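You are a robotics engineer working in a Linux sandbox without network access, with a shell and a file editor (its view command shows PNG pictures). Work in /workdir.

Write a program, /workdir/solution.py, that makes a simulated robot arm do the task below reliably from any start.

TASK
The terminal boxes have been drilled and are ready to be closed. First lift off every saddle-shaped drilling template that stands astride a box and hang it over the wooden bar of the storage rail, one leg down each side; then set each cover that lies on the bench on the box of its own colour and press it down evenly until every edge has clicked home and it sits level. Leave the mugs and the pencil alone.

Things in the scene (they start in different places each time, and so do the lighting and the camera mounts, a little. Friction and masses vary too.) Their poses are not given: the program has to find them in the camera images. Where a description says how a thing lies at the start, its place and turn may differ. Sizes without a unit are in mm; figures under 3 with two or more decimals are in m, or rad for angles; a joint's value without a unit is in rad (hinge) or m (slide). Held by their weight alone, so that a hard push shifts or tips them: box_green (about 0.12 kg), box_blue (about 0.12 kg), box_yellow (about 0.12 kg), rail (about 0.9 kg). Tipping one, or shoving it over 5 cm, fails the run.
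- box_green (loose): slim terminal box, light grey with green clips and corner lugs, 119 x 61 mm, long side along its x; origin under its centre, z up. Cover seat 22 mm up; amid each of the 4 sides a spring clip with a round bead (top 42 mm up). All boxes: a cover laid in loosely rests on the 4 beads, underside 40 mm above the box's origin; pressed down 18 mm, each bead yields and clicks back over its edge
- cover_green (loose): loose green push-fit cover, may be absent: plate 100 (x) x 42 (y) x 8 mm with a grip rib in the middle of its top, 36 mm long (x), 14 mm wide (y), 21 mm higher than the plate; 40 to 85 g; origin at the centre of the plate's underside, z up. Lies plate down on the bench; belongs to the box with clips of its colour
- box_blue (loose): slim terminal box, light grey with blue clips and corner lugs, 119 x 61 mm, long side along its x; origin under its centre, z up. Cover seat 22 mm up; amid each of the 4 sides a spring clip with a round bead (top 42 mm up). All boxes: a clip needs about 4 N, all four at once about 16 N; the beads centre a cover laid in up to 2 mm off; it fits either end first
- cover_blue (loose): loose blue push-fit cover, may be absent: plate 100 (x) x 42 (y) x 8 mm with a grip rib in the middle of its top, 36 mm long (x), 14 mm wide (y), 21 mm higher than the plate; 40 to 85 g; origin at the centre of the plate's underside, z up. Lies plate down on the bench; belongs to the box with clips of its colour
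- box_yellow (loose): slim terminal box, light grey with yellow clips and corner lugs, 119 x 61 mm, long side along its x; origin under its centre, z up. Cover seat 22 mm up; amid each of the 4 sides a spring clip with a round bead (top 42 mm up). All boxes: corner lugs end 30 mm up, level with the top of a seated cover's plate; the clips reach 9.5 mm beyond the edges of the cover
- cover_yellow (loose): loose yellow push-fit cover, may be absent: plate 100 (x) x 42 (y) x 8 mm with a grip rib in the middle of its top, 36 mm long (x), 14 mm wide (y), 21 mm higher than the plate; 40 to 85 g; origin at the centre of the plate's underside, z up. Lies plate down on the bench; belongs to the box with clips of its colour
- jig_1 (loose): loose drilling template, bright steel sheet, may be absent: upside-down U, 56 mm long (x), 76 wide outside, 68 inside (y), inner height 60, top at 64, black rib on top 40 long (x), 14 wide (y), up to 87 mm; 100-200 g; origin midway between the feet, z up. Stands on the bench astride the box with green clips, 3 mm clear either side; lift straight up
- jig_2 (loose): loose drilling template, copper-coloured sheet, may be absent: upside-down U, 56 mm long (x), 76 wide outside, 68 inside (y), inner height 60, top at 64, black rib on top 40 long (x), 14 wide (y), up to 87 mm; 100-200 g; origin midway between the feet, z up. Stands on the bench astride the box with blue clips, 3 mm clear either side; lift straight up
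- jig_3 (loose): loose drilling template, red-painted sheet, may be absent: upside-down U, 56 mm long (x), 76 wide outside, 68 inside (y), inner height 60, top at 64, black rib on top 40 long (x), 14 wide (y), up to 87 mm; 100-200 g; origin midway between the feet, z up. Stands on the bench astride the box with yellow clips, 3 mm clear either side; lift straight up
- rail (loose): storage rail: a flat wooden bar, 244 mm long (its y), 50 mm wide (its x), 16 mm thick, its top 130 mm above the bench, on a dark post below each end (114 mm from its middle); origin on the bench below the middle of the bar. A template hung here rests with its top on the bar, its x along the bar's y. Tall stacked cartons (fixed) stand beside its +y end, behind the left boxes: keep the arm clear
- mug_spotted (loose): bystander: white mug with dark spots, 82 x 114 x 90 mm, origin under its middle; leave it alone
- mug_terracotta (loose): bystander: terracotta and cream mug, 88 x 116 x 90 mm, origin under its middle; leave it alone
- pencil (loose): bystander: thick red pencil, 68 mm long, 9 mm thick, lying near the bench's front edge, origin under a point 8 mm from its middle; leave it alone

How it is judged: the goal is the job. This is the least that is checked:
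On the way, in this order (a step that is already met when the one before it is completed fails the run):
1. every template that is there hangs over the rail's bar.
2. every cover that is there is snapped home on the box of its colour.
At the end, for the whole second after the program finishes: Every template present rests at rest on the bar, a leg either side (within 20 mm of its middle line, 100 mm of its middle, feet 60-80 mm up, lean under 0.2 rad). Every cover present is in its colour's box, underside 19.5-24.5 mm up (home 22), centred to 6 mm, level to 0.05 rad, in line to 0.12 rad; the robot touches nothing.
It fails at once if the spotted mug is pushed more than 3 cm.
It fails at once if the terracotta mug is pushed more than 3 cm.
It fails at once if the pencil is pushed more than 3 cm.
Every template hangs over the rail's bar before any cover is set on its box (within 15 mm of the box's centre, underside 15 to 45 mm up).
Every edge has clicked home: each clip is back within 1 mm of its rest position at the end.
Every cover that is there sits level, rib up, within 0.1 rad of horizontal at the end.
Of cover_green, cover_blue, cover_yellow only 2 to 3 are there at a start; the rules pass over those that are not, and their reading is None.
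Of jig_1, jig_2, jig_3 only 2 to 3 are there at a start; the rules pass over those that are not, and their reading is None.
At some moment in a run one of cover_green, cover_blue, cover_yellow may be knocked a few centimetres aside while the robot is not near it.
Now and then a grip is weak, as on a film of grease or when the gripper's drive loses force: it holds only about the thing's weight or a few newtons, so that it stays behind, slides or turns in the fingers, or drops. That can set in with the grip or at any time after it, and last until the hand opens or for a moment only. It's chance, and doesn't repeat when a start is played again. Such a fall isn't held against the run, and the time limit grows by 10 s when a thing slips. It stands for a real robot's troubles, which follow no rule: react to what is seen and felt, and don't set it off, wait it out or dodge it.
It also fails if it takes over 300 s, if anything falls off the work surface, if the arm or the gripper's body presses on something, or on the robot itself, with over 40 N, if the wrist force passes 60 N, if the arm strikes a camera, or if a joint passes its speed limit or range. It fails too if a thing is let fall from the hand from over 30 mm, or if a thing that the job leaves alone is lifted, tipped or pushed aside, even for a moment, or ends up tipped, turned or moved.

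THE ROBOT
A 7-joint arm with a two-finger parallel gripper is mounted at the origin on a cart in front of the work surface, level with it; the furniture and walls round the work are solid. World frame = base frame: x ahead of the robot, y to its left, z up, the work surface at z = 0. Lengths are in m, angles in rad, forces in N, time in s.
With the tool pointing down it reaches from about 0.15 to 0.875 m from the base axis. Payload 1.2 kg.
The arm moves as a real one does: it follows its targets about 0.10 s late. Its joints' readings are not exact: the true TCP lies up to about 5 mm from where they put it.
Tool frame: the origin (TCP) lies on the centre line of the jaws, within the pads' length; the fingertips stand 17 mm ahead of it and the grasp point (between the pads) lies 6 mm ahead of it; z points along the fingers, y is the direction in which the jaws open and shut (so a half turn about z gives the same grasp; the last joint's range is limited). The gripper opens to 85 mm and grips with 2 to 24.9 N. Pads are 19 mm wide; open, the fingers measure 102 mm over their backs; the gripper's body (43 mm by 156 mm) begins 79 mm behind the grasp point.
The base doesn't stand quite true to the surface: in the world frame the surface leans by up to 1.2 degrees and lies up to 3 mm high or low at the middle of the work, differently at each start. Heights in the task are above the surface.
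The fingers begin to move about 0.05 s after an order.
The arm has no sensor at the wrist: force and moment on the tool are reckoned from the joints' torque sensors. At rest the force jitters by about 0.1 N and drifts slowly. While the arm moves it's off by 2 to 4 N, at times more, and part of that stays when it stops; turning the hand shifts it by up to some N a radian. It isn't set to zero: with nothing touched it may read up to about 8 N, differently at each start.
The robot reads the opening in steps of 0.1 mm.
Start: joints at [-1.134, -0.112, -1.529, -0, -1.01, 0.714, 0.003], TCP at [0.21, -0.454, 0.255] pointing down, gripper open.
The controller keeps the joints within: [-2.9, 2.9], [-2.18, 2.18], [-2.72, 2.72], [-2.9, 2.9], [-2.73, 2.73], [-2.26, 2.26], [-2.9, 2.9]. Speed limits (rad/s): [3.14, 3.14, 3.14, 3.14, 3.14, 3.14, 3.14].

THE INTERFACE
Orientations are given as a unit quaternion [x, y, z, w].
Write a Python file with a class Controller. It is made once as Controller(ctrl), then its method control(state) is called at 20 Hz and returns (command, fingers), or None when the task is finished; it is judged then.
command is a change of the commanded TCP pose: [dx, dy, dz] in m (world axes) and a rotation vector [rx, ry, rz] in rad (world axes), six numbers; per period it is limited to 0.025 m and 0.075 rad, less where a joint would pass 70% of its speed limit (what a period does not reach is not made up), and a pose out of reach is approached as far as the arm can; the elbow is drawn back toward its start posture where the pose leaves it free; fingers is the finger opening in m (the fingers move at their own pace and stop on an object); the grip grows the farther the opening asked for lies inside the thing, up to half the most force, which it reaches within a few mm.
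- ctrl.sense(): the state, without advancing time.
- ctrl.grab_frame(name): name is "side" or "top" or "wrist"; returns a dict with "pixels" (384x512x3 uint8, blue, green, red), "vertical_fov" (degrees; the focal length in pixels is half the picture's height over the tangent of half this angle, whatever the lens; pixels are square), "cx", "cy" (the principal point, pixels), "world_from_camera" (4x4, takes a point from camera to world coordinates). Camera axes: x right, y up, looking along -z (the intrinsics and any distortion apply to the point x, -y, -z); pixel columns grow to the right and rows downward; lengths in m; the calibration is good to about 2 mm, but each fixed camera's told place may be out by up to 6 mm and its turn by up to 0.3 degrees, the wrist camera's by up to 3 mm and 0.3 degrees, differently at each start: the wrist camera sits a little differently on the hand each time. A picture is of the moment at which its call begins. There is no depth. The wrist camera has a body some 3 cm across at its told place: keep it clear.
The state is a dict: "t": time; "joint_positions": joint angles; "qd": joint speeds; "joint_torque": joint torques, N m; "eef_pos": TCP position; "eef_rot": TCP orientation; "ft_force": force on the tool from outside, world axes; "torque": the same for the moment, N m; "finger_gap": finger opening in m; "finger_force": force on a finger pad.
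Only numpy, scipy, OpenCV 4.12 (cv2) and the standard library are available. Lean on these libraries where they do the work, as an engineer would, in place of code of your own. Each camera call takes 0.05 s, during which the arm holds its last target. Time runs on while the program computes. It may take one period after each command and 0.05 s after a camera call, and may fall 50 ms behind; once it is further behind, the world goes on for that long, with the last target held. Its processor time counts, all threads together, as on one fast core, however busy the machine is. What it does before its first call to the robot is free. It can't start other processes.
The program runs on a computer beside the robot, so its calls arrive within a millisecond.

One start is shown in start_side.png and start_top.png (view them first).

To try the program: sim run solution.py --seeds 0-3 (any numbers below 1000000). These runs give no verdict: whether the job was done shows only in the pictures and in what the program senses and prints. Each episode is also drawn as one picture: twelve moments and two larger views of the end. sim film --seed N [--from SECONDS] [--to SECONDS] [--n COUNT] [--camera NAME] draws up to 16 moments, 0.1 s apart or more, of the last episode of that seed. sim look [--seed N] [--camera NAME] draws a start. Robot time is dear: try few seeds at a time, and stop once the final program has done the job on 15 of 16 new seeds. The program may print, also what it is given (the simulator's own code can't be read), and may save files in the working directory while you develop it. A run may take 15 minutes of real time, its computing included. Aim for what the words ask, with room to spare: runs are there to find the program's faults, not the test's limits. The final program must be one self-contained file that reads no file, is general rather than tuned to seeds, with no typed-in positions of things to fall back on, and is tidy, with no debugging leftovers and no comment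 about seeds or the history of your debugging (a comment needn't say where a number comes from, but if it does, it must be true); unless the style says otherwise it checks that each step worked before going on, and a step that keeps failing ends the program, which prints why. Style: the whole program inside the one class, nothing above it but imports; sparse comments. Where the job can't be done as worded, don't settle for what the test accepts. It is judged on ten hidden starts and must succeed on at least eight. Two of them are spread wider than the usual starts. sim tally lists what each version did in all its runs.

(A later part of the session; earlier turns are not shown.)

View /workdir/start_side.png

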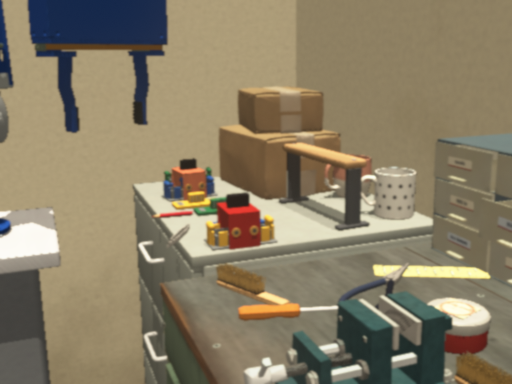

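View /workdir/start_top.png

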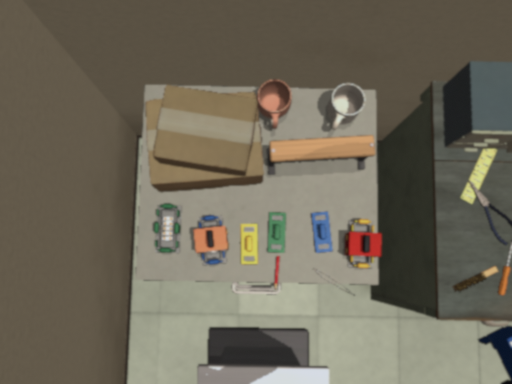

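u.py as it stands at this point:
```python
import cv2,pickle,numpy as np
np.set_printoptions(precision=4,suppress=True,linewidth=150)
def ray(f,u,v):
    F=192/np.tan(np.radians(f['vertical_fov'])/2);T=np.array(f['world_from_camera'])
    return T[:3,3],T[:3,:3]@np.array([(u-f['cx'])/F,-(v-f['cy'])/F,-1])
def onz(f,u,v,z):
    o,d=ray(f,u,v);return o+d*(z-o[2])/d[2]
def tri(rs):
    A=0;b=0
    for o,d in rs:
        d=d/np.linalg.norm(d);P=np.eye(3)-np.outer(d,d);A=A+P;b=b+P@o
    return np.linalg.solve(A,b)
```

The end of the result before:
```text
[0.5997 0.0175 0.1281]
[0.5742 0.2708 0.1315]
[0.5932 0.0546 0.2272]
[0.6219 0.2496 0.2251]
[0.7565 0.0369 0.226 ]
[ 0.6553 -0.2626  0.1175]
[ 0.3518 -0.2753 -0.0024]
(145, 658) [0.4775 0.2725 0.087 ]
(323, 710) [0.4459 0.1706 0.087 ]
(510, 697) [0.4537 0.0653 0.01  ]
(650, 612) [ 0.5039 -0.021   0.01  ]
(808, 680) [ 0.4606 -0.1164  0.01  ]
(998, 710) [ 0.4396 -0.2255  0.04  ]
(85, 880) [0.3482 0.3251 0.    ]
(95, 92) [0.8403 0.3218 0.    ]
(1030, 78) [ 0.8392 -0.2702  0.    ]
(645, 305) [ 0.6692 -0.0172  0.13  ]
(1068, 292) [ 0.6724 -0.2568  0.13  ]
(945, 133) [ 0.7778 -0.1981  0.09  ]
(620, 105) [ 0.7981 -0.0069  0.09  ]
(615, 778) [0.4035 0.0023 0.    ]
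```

```bash
cd /workdir; cat > p1.py <<'E'
import numpy as np, pickle
from scipy.spatial.transform import Rotation as R
class Controller:
    def __init__(s,ctrl):
        s.c=ctrl; s.st=ctrl.sense(); s.g=0.085; s.gen=s.main(); s.log=[]; s.fr=[]
        s.p=s.st['eef_pos'].copy(); s.r=R.from_quat(s.st['eef_rot'])
    def control(s,st):
        s.st=st; s.log.append(dict(st,cp=s.p.copy(),g=s.g))
        try: return next(s.gen),s.g
        except StopIteration:
            pickle.dump((s.log,s.fr),open('d/p1.pkl','wb')); return None
    def step(s,p,r):
        c=np.r_[p-s.p,(r*s.r.inv()).as_rotvec()]; s.p=np.array(p); s.r=r; return c
    def move(s,p,yaw,v=0.25,wait=8):
        p=np.array(p,float); r=R.from_euler('z',yaw)*R.from_euler('y',np.pi)
        p0,r0=s.p.copy(),s.r; w=(r*r0.inv()).as_rotvec()
        n=int(max(np.linalg.norm(p-p0)/v,np.linalg.norm(w)/1.0,.2)*1.5*20)+1
        for i in range(1,n+1):
            u=i/n;u=u*u*(3-2*u)
            yield s.step(p0+(p-p0)*u,R.from_rotvec(w*u)*r0)
        for i in range(wait): yield np.zeros(6)
    def wait(s,n):
        for i in range(n): yield np.zeros(6)
    def snap(s,tag,cams=('wrist',)):
        for c in cams:
            st=s.c.sense(); f=s.c.grab_frame(c); f.update(tag=tag,cam=c,st=st); s.fr.append(f)
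        print(tag,round(st['t'],2),np.round(st['eef_pos']-s.p,4),np.round(st['ft_force'],2),np.round(st['joint_positions'],2),st['finger_gap'],st['finger_force'])
    def main(s):
        yield from s.move([.42,-.225,.2],0); s.snap('box200',('wrist','top','side'))
        yield from s.move([.44,-.225,.13],0); s.snap('box130')
        yield from s.move([.44,-.225,.08],0); s.snap('box80')
        yield from s.move([.46,-.116,.13],0); s.snap('cov130')
        yield from s.move([.46,-.116,.07],0.17); s.snap('cov70')
        yield from s.move([.46,-.116,.16],0.)
        yield from s.move([.446,.17,.18],0); s.snap('jig180',('wrist','top','side'))
        yield from s.move([.446,.17,.13],0); s.snap('jig130')
        yield from s.move([.46,.272,.16],0); s.snap('jig160')
        yield from s.move([.45,0,.27],0)
        yield from s.move([.62,-.137,.27],0); s.snap('rail0')
        yield from s.move([.67,-.1,.27],-np.pi/2); s.snap('rail90',('wrist','top','side'))
        yield from s.move([.52,-.137,.27],0)
        s.g=0
        yield from s.move([.54,-.137,.04],0); s.snap('closed')
        f0=s.st['ft_force'][2]
        for i in range(200):
            yield s.step(s.p-[0,0,.0005],s.r)
            if s.st['ft_force'][2]-f0>12: break
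        yield from s.wait(10); s.snap('touch')
        yield from s.move([.52,-.137,.1],0)
        s.g=.04
        yield from s.move([.4606,-.1164,.1],0.17)
        yield from s.move([.4606,-.1164,.031],0.17,v=.1); s.snap('pregrasp')
        s.g=0
        yield from s.wait(20); s.snap('grasp')
        yield from s.move([.4606,-.1164,.12],0.17,v=.1); s.snap('held')
        yield from s.move([.44,-.225,.12],0.); s.snap('held over')
        yield from s.move([.44,-.225,.085],0.); s.snap('held over85',('wrist','top','side'))
E
sim run p1.py --seeds 1 --film; python3 -c "
from u import *
log,fr=pickle.load(open('d/p1.pkl','rb'))
w=[f for f in fr if f['cam']=='wrist']
ims=[cv2.putText(f['pixels'].copy(),f['tag'],(5,20),0,.7,(0,0,255),2) for f in w]
ims+=[ims[0]*0]*3
cv2.imwrite('m.png',np.vstack([np.hstack(ims[i:i+3]) for i in range(0,len(w),3)]))"
```

View /workdir/m.png

```text
seed 1: ran (36.1 s)
  peaks (forces smoothed over 0.04 s; joint_speed as a share of its limit): {'wrist_N': 15.83, 'joint_speed': 0.34}
  printed:
    box200 2.4 [-0.0002 -0.0031  0.0021] [ 1.69  4.74 -0.85] [-0.5  -0.17 -1.68  0.   -1.    0.62 -0.49] 0.08463 0.0
    box130 3.3 [ 0.0012 -0.0012  0.0022] [0.66 3.81 0.2 ] [-0.47 -0.09 -1.75  0.   -0.94  0.54 -0.47] 0.08463 0.0
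    box80 4.1 [ 0.0009 -0.0009  0.0019] [ 0.98  5.9  -2.28] [-0.47 -0.05 -1.82  0.   -0.89  0.48 -0.47] 0.08463 0.0
    cov130 5.3 [ 0.0008 -0.0006  0.0017] [2.14 3.42 0.55] [-0.24 -0.14 -1.8  -0.   -0.95  0.53 -0.25] 0.08463 0.0
    cov70 6.15 [ 0.0016 -0.003   0.0038] [0.51 3.75 0.26] [-0.25 -0.1  -1.87  0.   -0.9   0.45 -0.42] 0.08463 0.0
    jig180 9.4 [ 0.001  -0.0012  0.0023] [0.86 3.55 0.02] [ 0.37 -0.16 -1.71 -0.01 -0.99  0.6   0.37] 0.08463 0.0
    jig130 10.2 [ 0.0014 -0.0012  0.0024] [ 0.36  2.69 -0.85] [ 0.37 -0.13 -1.79 -0.01 -0.95  0.53  0.37] 0.08463 0.0
    jig160 11.3 [-0.0003 -0.0011  0.0021] [ 2.79  2.61 -1.75] [ 0.54 -0.01 -1.61 -0.01 -0.92  0.61  0.54] 0.08463 0.0
    rail0 15.3 [ 0.0001 -0.0019  0.0025] [ 1.    3.46 -0.64] [-0.22  0.22 -1.17 -0.   -0.88  0.85 -0.22] 0.08463 0.0
    rail90 18.25 [ 0.0012 -0.0011  0.0024] [-2.06 -1.15 -0.18] [-0.14  0.34 -1.05 -0.01 -0.84  0.92  1.42] 0.08463 0.0
    closed 22.9 [ 0.0014 -0.0012  0.0026] [1.61 4.34 1.4 ] [-0.25  0.14 -1.7  -0.   -0.81  0.48 -0.25] 0.0005250000000000001 0.0
    touch 26.55 [ 0.0011 -0.0012  0.0074] [-0.78  5.57 15.64] [-0.25  0.17 -1.72 -0.   -0.79  0.45 -0.25] 0.0005250000000000001 7.625420769136326
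    pregrasp 29.85 [ 0.0013 -0.0012  0.0025] [1.75 4.49 0.58] [-0.25 -0.05 -1.91  0.   -0.86  0.4  -0.42] 0.040005 0.0
    grasp 30.9 [ 0.0013 -0.0012  0.0023] [1.79 5.12 0.96] [-0.25 -0.05 -1.91  0.   -0.86  0.41 -0.42] 0.01386 12.447275966405869
    held 32.7 [ 0.0009 -0.0011  0.0022] [ 0.66  4.2  -0.88] [-0.25 -0.13 -1.81  0.   -0.94  0.52 -0.42] 0.01386 12.442760467529297
    held over 33.85 [0.0018 0.0005 0.0026] [ 0.73  3.63 -1.75] [-0.47 -0.08 -1.76  0.   -0.93  0.53 -0.47] 0.01386 12.443182468414307
    held over85 34.75 [ 0.0011 -0.0015  0.0023] [0.97 2.06 0.52] [-0.47 -0.06 -1.81  0.   -0.9   0.48 -0.47] 0.01386 12.449781596660614
seed 1 drawn, picture: /workdir/pics/film_2_1.png
1 run
```

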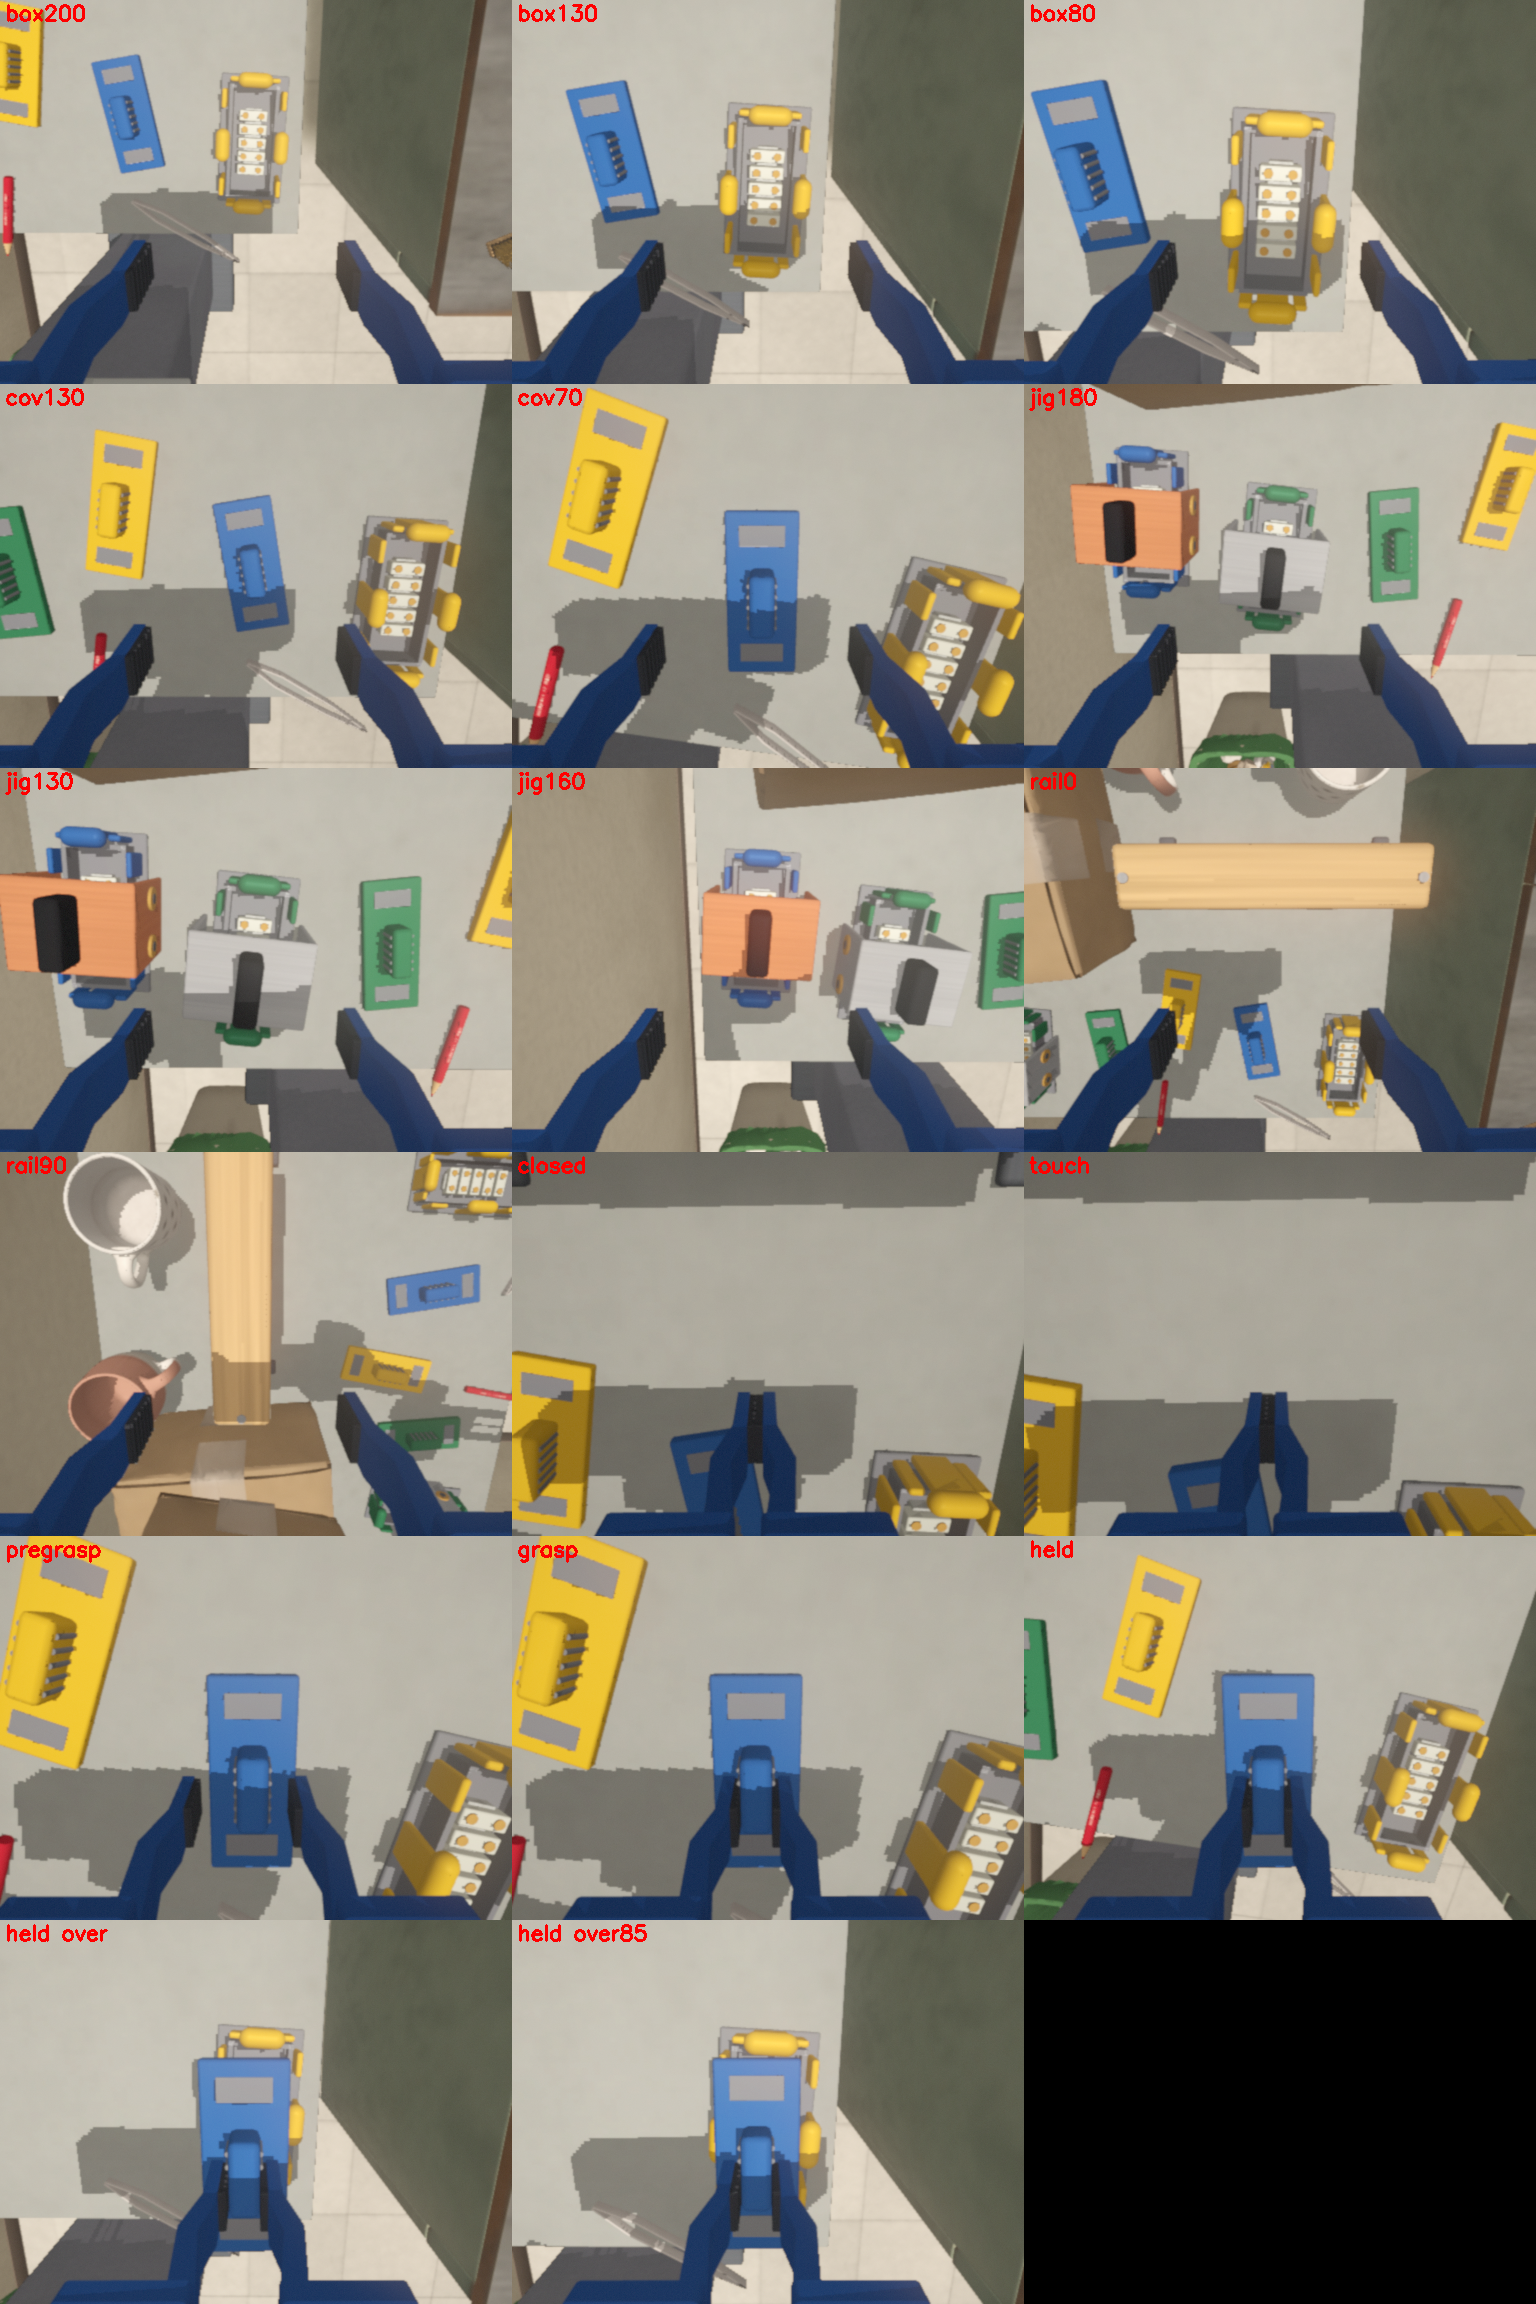

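View /workdir/pics/film_2_1.png

```bash
cd /workdir; python3 -c "
from u import *
from scipy.spatial.transform import Rotation as R
log,fr=pickle.load(open('d/p1.pkl','rb'))
for l in log:
  t=l['t']
  if 4<t<6.3 or 24.8<t<27 or 29.4<t<31.5 and int(t*20)%2==0: print(round(t,2),l['cp']*1e3,((l['eef_pos']-l['cp'])*1e3).round(2),l['ft_force'].round(1),l['torque'].round(2),(R.from_quat(l['eef_rot'])*R.from_euler('y',np.pi)).as_rotvec(),l['finger_gap'])
w={f['tag']:f for f in fr if f['cam']=='wrist'}
for k,f in w.items():
  st=f['st'];T=np.eye(4);T[:3,:3]=R.from_quat(st['eef_rot']).as_matrix();T[:3,3]=st['eef_pos']
  X=np.linalg.inv(T)@f['world_from_camera'];print(k,X[:3,3]*1e3,R.from_matrix(X[:3,:3]).as_rotvec(),f['vertical_fov'],f['cx'])
z=lambda i:cv2.resize(i,None,fx=4,fy=4,interpolation=cv2.INTER_CUBIC)
cv2.imwrite('a.png',np.hstack([z(w['box80']['pixels'][90:340,185:335]),z(w['cov70']['pixels'][134:384,340:512]),z(w['grasp']['pixels'][120:370,185:305])]))
"
```

View /workdir/a.png

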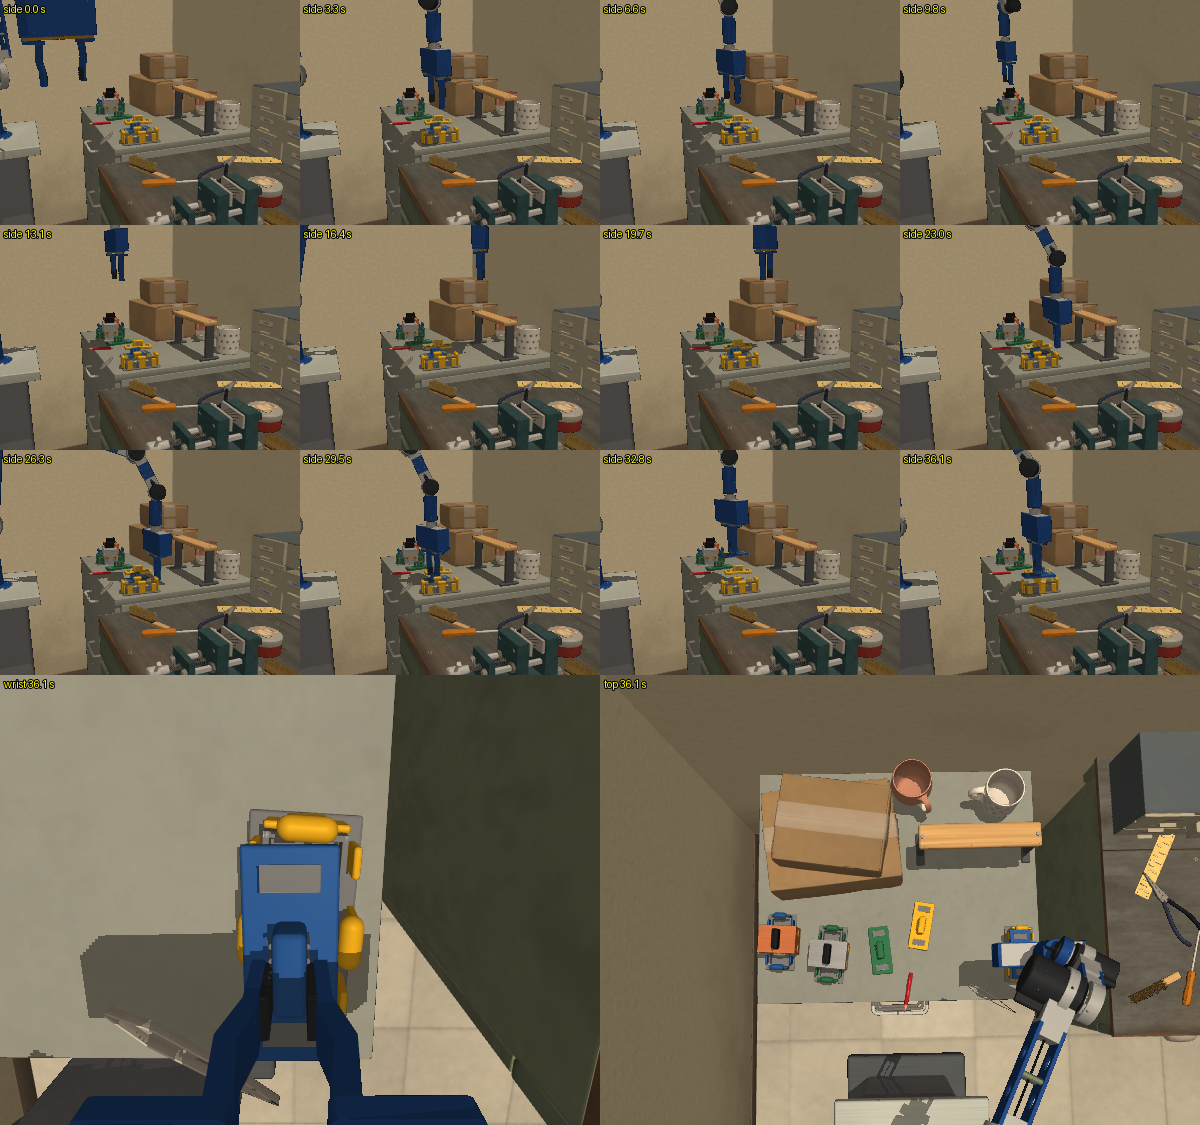

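```text
4.05 [ 440. -225.   80.] [ 1.01 -1.    1.97] [ 1.   5.6 -1.8] [ 0.11 -0.18 -0.46] [-0.0024 -0.0073  0.0026] 0.08463
4.1 [ 440. -225.   80.] [ 0.92 -0.94  1.9 ] [ 1.   5.9 -2.3] [ 0.13 -0.2  -0.49] [-0.0023 -0.007   0.0025] 0.08463
4.2 [ 440.2548 -223.6113   80.637 ] [ 0.64 -2.33  1.25] [ 1.   5.5 -2.1] [ 0.11 -0.2  -0.46] [-0.0023 -0.0069  0.0026] 0.08463
4.25 [ 440.9719 -219.7034   82.4296] [ 0.17 -6.08 -0.49] [ 0.8  4.9 -2. ] [ 0.07 -0.18 -0.46] [-0.0027 -0.0072  0.0019] 0.08463
4.3 [ 442.08  -213.664   85.2  ] [ -0.14 -10.33  -2.81] [ 0.6  4.8 -2.2] [ 0.07 -0.15 -0.44] [-0.003 -0.008  0.001] 0.08463
4.35 [ 443.5081 -205.8806   88.7704] [ -0.58 -14.22  -4.46] [-0.6  4.7 -3. ] [ 0.05 -0.2  -0.41] [-0.0032 -0.0084  0.0001] 0.08463
4.4 [ 445.1852 -196.7407   92.963 ] [ -1.04 -17.29  -5.65] [ 0.3  3.5 -2.7] [ 0.02 -0.22 -0.32] [-0.003  -0.0084 -0.0004] 0.08463
4.45 [ 447.04  -186.632   97.6  ] [ -1.53 -19.47  -6.43] [ 1.   1.7 -2.5] [-0.02 -0.23 -0.19] [-0.0026 -0.008  -0.0008] 0.08463
4.5 [ 449.0015 -175.9419  102.5037] [ -2.   -20.86  -7.14] [ 2.3  1.1 -1.3] [ 0.   -0.17 -0.15] [-0.0021 -0.0074 -0.0009] 0.08463
4.55 [ 450.9985 -165.0581  107.4963] [ -2.6  -21.39  -7.81] [ 2.   3.6 -1.8] [ 0.06 -0.2  -0.34] [-0.0013 -0.0061 -0.001 ] 0.08463
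4.6 [ 452.96  -154.368  112.4  ] [ -3.24 -21.18  -8.59] [ 1.2  2.6 -0.2] [ 0.06 -0.05 -0.24] [-0.0006 -0.0048 -0.0012] 0.08463
4.65 [ 454.8148 -144.2593  117.037 ] [ -3.83 -20.19  -9.27] [ 1.3  2.2 -0.3] [ 0.06 -0.06 -0.19] [ 0.0001 -0.0033 -0.0013] 0.08463
4.7 [ 456.4919 -135.1194  121.2296] [ -4.31 -18.4   -9.39] [ 0.9  3.2 -1. ] [ 0.08 -0.09 -0.26] [ 0.0007 -0.0013 -0.0016] 0.08463
4.75 [ 457.92  -127.336  124.8  ] [ -3.76 -15.71  -8.68] [ 2.1  3.7 -0.1] [ 0.11 -0.08 -0.33] [ 0.0006 -0.0014 -0.0014] 0.08463
4.8 [ 459.0281 -121.2966  127.5704] [ -2.76 -11.45  -7.4 ] [3.  4.1 0.2] [ 0.11 -0.09 -0.38] [ 0.0003 -0.0017  0.0012] 0.08463
4.85 [ 459.7452 -117.3887  129.363 ] [-1.86 -6.96 -5.72] [3.  3.  1.4] [ 0.13  0.01 -0.23] [ 0.001  -0.0021  0.0054] 0.08463
4.9 [ 460. -116.  130.] [-1.24 -3.35 -3.53] [2.1 3.2 1.1] [ 0.13  0.02 -0.27] [ 0.0002 -0.0022  0.0068] 0.08463
4.95 [ 460. -116.  130.] [-0.24 -0.06 -1.46] [ 2.4  2.6 -0.1] [ 0.1 -0.1 -0.2] [ 0.0001 -0.0034  0.0069] 0.08463
5.0 [ 460. -116.  130.] [ 0.24  0.85 -0.19] [ 1.9  1.9 -0.1] [ 0.06 -0.08 -0.16] [-0.0008 -0.0043  0.0062] 0.08463
5.05 [ 460. -116.  130.] [0.35 0.8  0.43] [2.1 2.3 0. ] [ 0.08 -0.07 -0.22] [-0.0015 -0.0045  0.0054] 0.08463
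5.1 [ 460. -116.  130.] [0.39 0.5  0.76] [ 2.2  2.5 -0. ] [ 0.07 -0.06 -0.24] [-0.0019 -0.0047  0.0047] 0.08463
5.15 [ 460. -116.  130.] [0.52 0.2  1.05] [2.3 2.8 0.4] [ 0.09 -0.03 -0.26] [-0.0021 -0.0051  0.0042] 0.08463
5.2 [ 460. -116.  130.] [ 0.63 -0.06  1.28] [2.3 3.  0.5] [ 0.1  -0.02 -0.29] [-0.0022 -0.0055  0.0037] 0.08463
5.25 [ 460. -116.  130.] [ 0.72 -0.36  1.52] [2.2 3.4 0.5] [ 0.12 -0.02 -0.32] [-0.0023 -0.006   0.0031] 0.08463
5.3 [ 460. -116.  130.] [ 0.75 -0.64  1.69] [2.1 3.4 0.5] [ 0.11 -0.02 -0.33] [-0.0023 -0.0062  0.0025] 0.08463
5.4 [ 460.     -116.      127.4219] [ 0.78 -1.3   4.55] [2.3 3.4 1.1] [ 0.12  0.01 -0.32] [-0.0025 -0.0068  0.0014] 0.08463
5.45 [ 460.    -116.     120.625] [ 0.73 -1.67 11.26] [1.5 3.2 1. ] [ 0.12  0.06 -0.29] [-0.0026 -0.0071  0.0028] 0.08463
5.5 [ 460.     -116.      111.0156] [ 2.86 -2.64 19.82] [1.5 3.2 2. ] [ 0.11  0.01 -0.3 ] [-0.0045 -0.014   0.0138] 0.08463
5.55 [ 460. -116.  100.] [ 5.6  -3.59 25.68] [2.7 4.  1.4] [ 0.13 -0.05 -0.37] [-0.007  -0.0229  0.0327] 0.08463
5.6 [ 460.     -116.       88.9844] [ 5.96 -3.92 28.08] [-0.2  4.6  1.1] [ 0.15  0.04 -0.36] [-0.0076 -0.0238  0.0577] 0.08463
5.65 [ 460.    -116.      79.375] [ 4.49 -3.72 27.28] [ 0.7  3.9 -0.6] [ 0.11 -0.08 -0.33] [-0.0064 -0.0186  0.086 ] 0.08463
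5.7 [ 460.     -116.       72.5781] [ 3.18 -3.58 23.44] [0.7 3.6 0.4] [ 0.13  0.08 -0.3 ] [-0.0054 -0.0146  0.1145] 0.08463
5.75 [ 460. -116.   70.] [ 3.   -3.78 17.06] [2.2 3.4 0.6] [ 0.11  0.05 -0.3 ] [-0.0054 -0.014   0.1419] 0.08463
5.8 [ 460. -116.   70.] [ 2.27 -3.88 10.87] [ 1.9  2.9 -0.2] [ 0.09  0.01 -0.24] [-0.0046 -0.0122  0.158 ] 0.08463
5.85 [ 460. -116.   70.] [ 1.97 -4.23  7.61] [ 1.4  3.1 -0.2] [ 0.11  0.01 -0.26] [-0.0044 -0.0117  0.1649] 0.08463
5.9 [ 460. -116.   70.] [ 2.26 -4.31  6.31] [1.  3.9 0.2] [ 0.13 -0.   -0.32] [-0.0046 -0.0126  0.1678] 0.08463
5.95 [ 460. -116.   70.] [ 2.46 -3.95  5.7 ] [0.7 4.1 0.4] [ 0.12  0.02 -0.33] [-0.0045 -0.0129  0.1695] 0.08463
6.0 [ 460. -116.   70.] [ 2.35 -3.64  5.19] [0.1 3.7 0.5] [ 0.12  0.04 -0.3 ] [-0.0042 -0.0125  0.1701] 0.08463
6.05 [ 460. -116.   70.] [ 2.12 -3.41  4.71] [0.8 3.7 0.6] [ 0.11  0.03 -0.3 ] [-0.0038 -0.0118  0.1703] 0.08463
6.1 [ 460. -116.   70.] [ 1.84 -3.21  4.25] [0.9 4.  0.4] [ 0.12  0.   -0.34] [-0.0035 -0.011   0.1705] 0.08463
6.15 [ 460. -116.   70.] [ 1.61 -3.01  3.83] [0.5 3.8 0.3] [ 0.1   0.01 -0.32] [-0.0033 -0.0103  0.1709] 0.08463
6.25 [ 460.     -116.       72.0962] [ 1.35 -2.26  1.12] [0.1 4.  0.1] [ 0.12  0.04 -0.33] [-0.0027 -0.0092  0.1716] 0.08463
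24.85 [ 540. -137.   21.] [ 1.08 -1.13  3.27] [2.1 4.1 0.7] [ 0.14 -0.01 -0.37] [-0.0025 -0.0076  0.0024] 0.0005250000000000001
24.9 [ 540.  -137.    20.5] [ 1.09 -1.14  3.28] [2.4 4.1 0.8] [ 0.14 -0.   -0.37] [-0.0025 -0.0076  0.0024] 0.0005250000000000001
24.95 [ 540. -137.   20.] [ 1.06 -1.12  3.26] [2.6 4.4 0.3] [ 0.13 -0.04 -0.4 ] [-0.0025 -0.0076  0.0024] 0.0005250000000000001
25.0 [ 540.  -137.    19.5] [ 1.11 -1.12  3.26] [2.5 4.3 0.5] [ 0.14 -0.03 -0.4 ] [-0.0025 -0.0077  0.0024] 0.0005250000000000001
25.05 [ 540. -137.   19.] [ 1.09 -1.15  3.27] [2.4 4.1 0.4] [ 0.12 -0.04 -0.39] [-0.0027 -0.0076  0.0025] 0.0005250000000000001
25.1 [ 540.  -137.    18.5] [ 1.09 -1.17  3.27] [2.9 4.4 0.4] [ 0.14 -0.05 -0.41] [-0.0027 -0.0076  0.0024] 0.0005250000000000001
25.15 [ 540. -137.   18.] [ 1.1  -1.17  3.27] [2.8 4.3 0.7] [ 0.13 -0.03 -0.4 ] [-0.0027 -0.0076  0.0024] 0.0005250000000000001
25.2 [ 540.  -137.    17.5] [ 1.07 -1.18  3.27] [2.7 4.5 1.2] [ 0.16  0.02 -0.42] [-0.0027 -0.0076  0.0024] 0.0005250000000000001
25.25 [ 540. -137.   17.] [ 1.08 -1.17  3.3 ] [2.7 4.9 1.1] [ 0.16  0.01 -0.44] [-0.0027 -0.0076  0.0025] 0.0005250000000000001
25.3 [ 540.  -137.    16.5] [ 1.1  -1.17  3.3 ] [2.9 4.8 1.1] [ 0.16 -0.   -0.44] [-0.0027 -0.0076  0.0025] 0.0005250000000000001
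25.35 [ 540. -137.   16.] [ 1.09 -1.15  3.28] [2.8 4.9 0.8] [ 0.16 -0.01 -0.46] [-0.0027 -0.0076  0.0025] 0.0005250000000000001
25.4 [ 540.  -137.    15.5] [ 1.07 -1.17  3.28] [2.5 4.6 0.8] [ 0.15 -0.01 -0.43] [-0.0027 -0.0076  0.0024] 0.0005250000000000001
25.45 [ 540. -137.   15.] [ 1.07 -1.17  3.29] [2.7 4.6 0.8] [ 0.16 -0.01 -0.43] [-0.0027 -0.0076  0.0024] 0.0005250000000000001
25.5 [ 540.  -137.    14.5] [ 1.08 -1.17  3.28] [2.7 4.8 0.6] [ 0.16 -0.02 -0.44] [-0.0027 -0.0076  0.0024] 0.0005250000000000001
25.55 [ 540. -137.   14.] [ 1.07 -1.18  3.27] [2.8 4.5 0.3] [ 0.13 -0.05 -0.42] [-0.0027 -0.0076  0.0025] 0.0005250000000000001
25.6 [ 540.  -137.    13.5] [ 1.08 -1.16  3.27] [2.9 4.7 0.7] [ 0.14 -0.02 -0.43] [-0.0027 -0.0076  0.0025] 0.0005250000000000001
25.65 [ 540. -137.   13.] [ 1.09 -1.18  3.6 ] [2.5 4.6 1.7] [ 0.18  0.03 -0.41] [-0.0027 -0.0075  0.0025] 0.0005250000000000001
25.7 [ 540.  -137.    12.5] [ 1.08 -1.16  4.04] [2.4 5.  4.9] [ 0.19  0.1  -0.44] [-0.0026 -0.0073  0.0024] 0.0005250000000000001
25.75 [ 540. -137.   12.] [ 1.12 -1.17  4.52] [1.9 5.  5.9] [ 0.22  0.22 -0.43] [-0.0026 -0.0073  0.0025] 0.0005250000000000001
25.8 [ 540.  -137.    11.5] [ 1.09 -1.17  4.99] [1.4 5.1 7.4] [ 0.24  0.33 -0.44] [-0.0026 -0.0071  0.0025] 0.0005250000000000001
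25.85 [ 540. -137.   11.] [ 1.11 -1.19  5.48] [1.1 5.3 9.1] [ 0.25  0.38 -0.45] [-0.0026 -0.007   0.0025] 0.0005250000000000001
25.9 [ 540.  -137.    10.5] [ 1.12 -1.18  5.97] [ 0.6  5.5 10.5] [ 0.28  0.45 -0.44] [-0.0025 -0.0069  0.0025] 0.0005250000000000001
25.95 [ 540. -137.   10.] [ 1.09 -1.15  6.43] [ 0.4  5.6 11.7] [ 0.3   0.52 -0.45] [-0.0024 -0.0067  0.0025] 0.0005250000000000001
26.0 [ 540.  -137.     9.5] [ 1.13 -1.19  6.95] [ 0.1  5.5 13. ] [ 0.31  0.59 -0.44] [-0.0025 -0.0067  0.0025] 0.0005250000000000001
26.05 [ 540. -137.    9.] [ 1.12 -1.17  7.4 ] [-0.2  5.5 14.3] [ 0.33  0.67 -0.43] [-0.0024 -0.0066  0.0025] 0.0005250000000000001
26.1 [ 540. -137.    9.] [ 1.12 -1.2   7.39] [-0.6  5.6 15.3] [ 0.34  0.72 -0.42] [-0.0024 -0.0065  0.0024] 0.0005250000000000001
26.15 [ 540. -137.    9.] [ 1.11 -1.2   7.38] [-0.7  5.6 15.5] [ 0.35  0.74 -0.43] [-0.0024 -0.0065  0.0024] 0.0005250000000000001
26.2 [ 540. -137.    9.] [ 1.11 -1.2   7.37] [-0.8  5.7 15.5] [ 0.35  0.76 -0.43] [-0.0024 -0.0065  0.0024] 0.0005250000000000001
26.25 [ 540. -137.    9.] [ 1.13 -1.15  7.4 ] [-0.7  5.7 15.5] [ 0.36  0.76 -0.43] [-0.0024 -0.0066  0.0024] 0.0005250000000000001
26.3 [ 540. -137.    9.] [ 1.13 -1.19  7.41] [-0.8  5.6 15.6] [ 0.35  0.76 -0.43] [-0.0025 -0.0066  0.0024] 0.0005250000000000001
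26.35 [ 540. -137.    9.] [ 1.1  -1.17  7.38] [-0.7  5.6 15.6] [ 0.35  0.76 -0.42] [-0.0024 -0.0065  0.0024] 0.0005250000000000001
26.4 [ 540. -137.    9.] [ 1.12 -1.18  7.4 ] [-0.7  5.6 15.6] [ 0.35  0.75 -0.42] [-0.0024 -0.0066  0.0024] 0.0005250000000000001
26.45 [ 540. -137.    9.] [ 1.08 -1.19  7.36] [-0.8  5.6 15.6] [ 0.35  0.75 -0.42] [-0.0024 -0.0065  0.0024] 0.0005250000000000001
26.5 [ 540. -137.    9.] [ 1.13 -1.2   7.4 ] [-0.8  5.6 15.6] [ 0.35  0.76 -0.42] [-0.0024 -0.0066  0.0024] 0.0005250000000000001
26.55 [ 540. -137.    9.] [ 1.15 -1.18  7.41] [-0.8  5.6 15.6] [ 0.36  0.77 -0.43] [-0.0024 -0.0066  0.0025] 0.0005250000000000001
26.65 [ 539.6065 -137.       10.7905] [ 1.5  -1.18  5.58] [-0.8  5.6 15.7] [ 0.35  0.77 -0.42] [-0.0024 -0.0065  0.0024] 0.0005250000000000001
26.7 [ 538.5185 -137.       15.7407] [ 2.61 -1.17  0.67] [-0.6  5.6 14.1] [ 0.35  0.73 -0.43] [-0.0025 -0.0067  0.0024] 0.0005250000000000001
26.75 [ 536.875  -137.       23.2187] [ 4.24 -1.17 -6.57] [1.9 4.3 0.9] [ 0.17  0.1  -0.39] [-0.0029 -0.0087  0.0025] 0.0005250000000000001
26.8 [ 534.8148 -137.       32.5926] [  6.05  -1.17 -14.  ] [ 4.   3.7 -1.2] [ 0.11 -0.14 -0.36] [-0.0036 -0.012   0.0025] 0.0005250000000000001
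26.85 [ 532.4769 -137.       43.2303] [  5.14  -0.75 -18.98] [ 3.1  3.5 -0.8] [ 0.09 -0.14 -0.35] [-0.0026 -0.0074  0.0028] 0.0005250000000000001
26.9 [ 530.  -137.    54.5] [  2.96   0.   -22.79] [ 3.   3.9 -2.1] [ 0.07 -0.21 -0.36] [-0.0009 -0.0006  0.003 ] 0.0005250000000000001
26.95 [ 527.5231 -137.       65.7697] [  0.9    0.53 -24.44] [ 1.2  3.5 -3.6] [ 0.03 -0.26 -0.29] [0.0008 0.006  0.003 ] 0.0005250000000000001
29.5 [ 460.6 -116.4   31. ] [ 0.83 -1.19  2.97] [1.7 4.8 0.6] [ 0.15  0.02 -0.4 ] [-0.0018 -0.0072  0.1723] 0.040005
29.6 [ 460.6 -116.4   31. ] [ 1.12 -1.17  2.41] [1.9 4.8 0.8] [ 0.15  0.01 -0.41] [-0.002  -0.0078  0.1724] 0.040005
29.7 [ 460.6 -116.4   31. ] [ 1.24 -1.2   2.46] [1.8 4.6 0.7] [ 0.13  0.01 -0.39] [-0.0022 -0.0081  0.1725] 0.040005
29.8 [ 460.6 -116.4   31. ] [ 1.32 -1.21  2.46] [1.7 4.5 0.6] [ 0.13 -0.   -0.38] [-0.0022 -0.0083  0.1725] 0.040005
30.0 [ 460.6 -116.4   31. ] [ 1.4  -1.22  2.43] [1.8 4.5 0.5] [ 0.13 -0.   -0.38] [-0.0023 -0.0086  0.1726] 0.03717
30.1 [ 460.6 -116.4   31. ] [ 1.21 -1.18  2.27] [1.4 4.2 0.8] [ 0.13  0.02 -0.36] [-0.0022 -0.0082  0.1726] 0.025935
30.2 [ 460.6 -116.4   31. ] [ 1.37 -1.2   2.3 ] [1.5 4.9 0.8] [ 0.15 -0.02 -0.4 ] [-0.0022 -0.0085  0.1708] 0.01386
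30.3 [ 460.6 -116.4   31. ] [ 1.3  -1.16  2.29] [1.7 5.  0.4] [ 0.16 -0.06 -0.4 ] [-0.0021 -0.0083  0.1704] 0.01386
30.4 [ 460.6 -116.4   31. ] [ 1.29 -1.18  2.28] [1.7 5.1 0.4] [ 0.17 -0.06 -0.43] [-0.0021 -0.0082  0.1705] 0.01386
30.5 [ 460.6 -116.4   31. ] [ 1.32 -1.15  2.3 ] [1.7 5.2 0.4] [ 0.17 -0.06 -0.43] [-0.0021 -0.0083  0.1705] 0.01386
30.6 [ 460.6 -116.4   31. ] [ 1.31 -1.18  2.29] [1.8 5.2 0.3] [ 0.17 -0.06 -0.43] [-0.0021 -0.0082  0.1705] 0.01386
30.7 [ 460.6 -116.4   31. ] [ 1.28 -1.17  2.25] [1.8 5.2 0.6] [ 0.18 -0.07 -0.43] [-0.0021 -0.0082  0.1704] 0.01386
30.8 [ 460.6 -116.4   31. ] [ 1.28 -1.18  2.28] [1.8 5.2 0.9] [ 0.17 -0.06 -0.43] [-0.0021 -0.0081  0.1705] 0.01386
30.9 [ 460.6 -116.4   31. ] [ 1.32 -1.19  2.29] [1.8 5.1 1. ] [ 0.18 -0.06 -0.44] [-0.0021 -0.0082  0.1705] 0.01386
31.0 [ 460.6    -116.4      31.3572] [ 1.31 -1.16  1.92] [1.9 5.1 1.1] [ 0.17 -0.06 -0.44] [-0.0021 -0.0082  0.1709] 0.01386
31.1 [ 460.6    -116.4      34.0521] [ 1.28 -1.18 -0.78] [1.9 5.1 0.8] [ 0.17 -0.07 -0.44] [-0.0021 -0.0081  0.1715] 0.01386
31.2 [ 460.6   -116.4     39.026] [-0.35 -0.81 -4.89] [ 1.7  5.3 -0.7] [ 0.14 -0.07 -0.43] [-0.001  -0.0048  0.172 ] 0.01386
31.3 [ 460.6    -116.4      45.8446] [-3.9   0.11 -8.01] [ 1.   3.2 -1.4] [ 0.1  -0.03 -0.26] [0.0023 0.0046 0.1722] 0.01386
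31.4 [ 460.6    -116.4      54.0741] [-1.68 -0.45 -8.2 ] [ 2.1  3.3 -1.4] [ 0.09 -0.13 -0.28] [ 0.0003 -0.0012  0.1724] 0.01386
box200 [ -79.4874   -1.6768 -134.2489] [ 2.0639 -2.062  -0.3065] 55.883312984570374 253.23666346336378
box130 [ -79.4989   -1.6503 -134.2357] [ 2.0638 -2.0621 -0.3066] 55.883312984570374 253.23666346336378
box80 [ -79.4832   -1.6705 -134.2304] [ 2.0639 -2.0621 -0.3066] 55.883312984570374 253.23666346336378
cov130 [ -79.4879   -1.6663 -134.2318] [ 2.0639 -2.0621 -0.3066] 55.883312984570374 253.23666346336378
cov70 [ -79.491    -1.6674 -134.2243] [ 2.0638 -2.062  -0.3066] 55.883312984570374 253.23666346336378
jig180 [ -79.4861   -1.6517 -134.2382] [ 2.0638 -2.0621 -0.3066] 55.883312984570374 253.23666346336378
jig130 [ -79.4832   -1.6765 -134.2275] [ 2.0639 -2.062  -0.3066] 55.883312984570374 253.23666346336378
jig160 [ -79.5011   -1.6779 -134.2281] [ 2.0639 -2.0621 -0.3066] 55.883312984570374 253.23666346336378
rail0 [ -79.4943   -1.6474 -134.2249] [ 2.0638 -2.0621 -0.3066] 55.883312984570374 253.23666346336378
rail90 [ -79.4876   -1.6698 -134.2183] [ 2.0638 -2.062  -0.3067] 55.883312984570374 253.23666346336378
closed [ -79.4783   -1.6485 -134.2038] [ 2.0638 -2.0621 -0.3067] 55.883312984570374 253.23666346336378
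touch [ -79.4615   -1.6692 -134.1941] [ 2.0638 -2.062  -0.3066] 55.883312984570374 253.23666346336378
pregrasp [ -79.4765   -1.651  -134.218 ] [ 2.0638 -2.0621 -0.3066] 55.883312984570374 253.23666346336378
grasp [ -79.4759   -1.6571 -134.2   ] [ 2.0638 -2.062  -0.3066] 55.883312984570374 253.23666346336378
held [ -79.4815   -1.6765 -134.2308] [ 2.0638 -2.0621 -0.3066] 55.883312984570374 253.23666346336378
held over [ -79.5035   -1.6302 -134.2169] [ 2.0638 -2.0621 -0.3065] 55.883312984570374 253.23666346336378
held over85 [ -79.4967   -1.6896 -134.2375] [ 2.0639 -2.0621 -0.3066] 55.883312984570374 253.23666346336378
```

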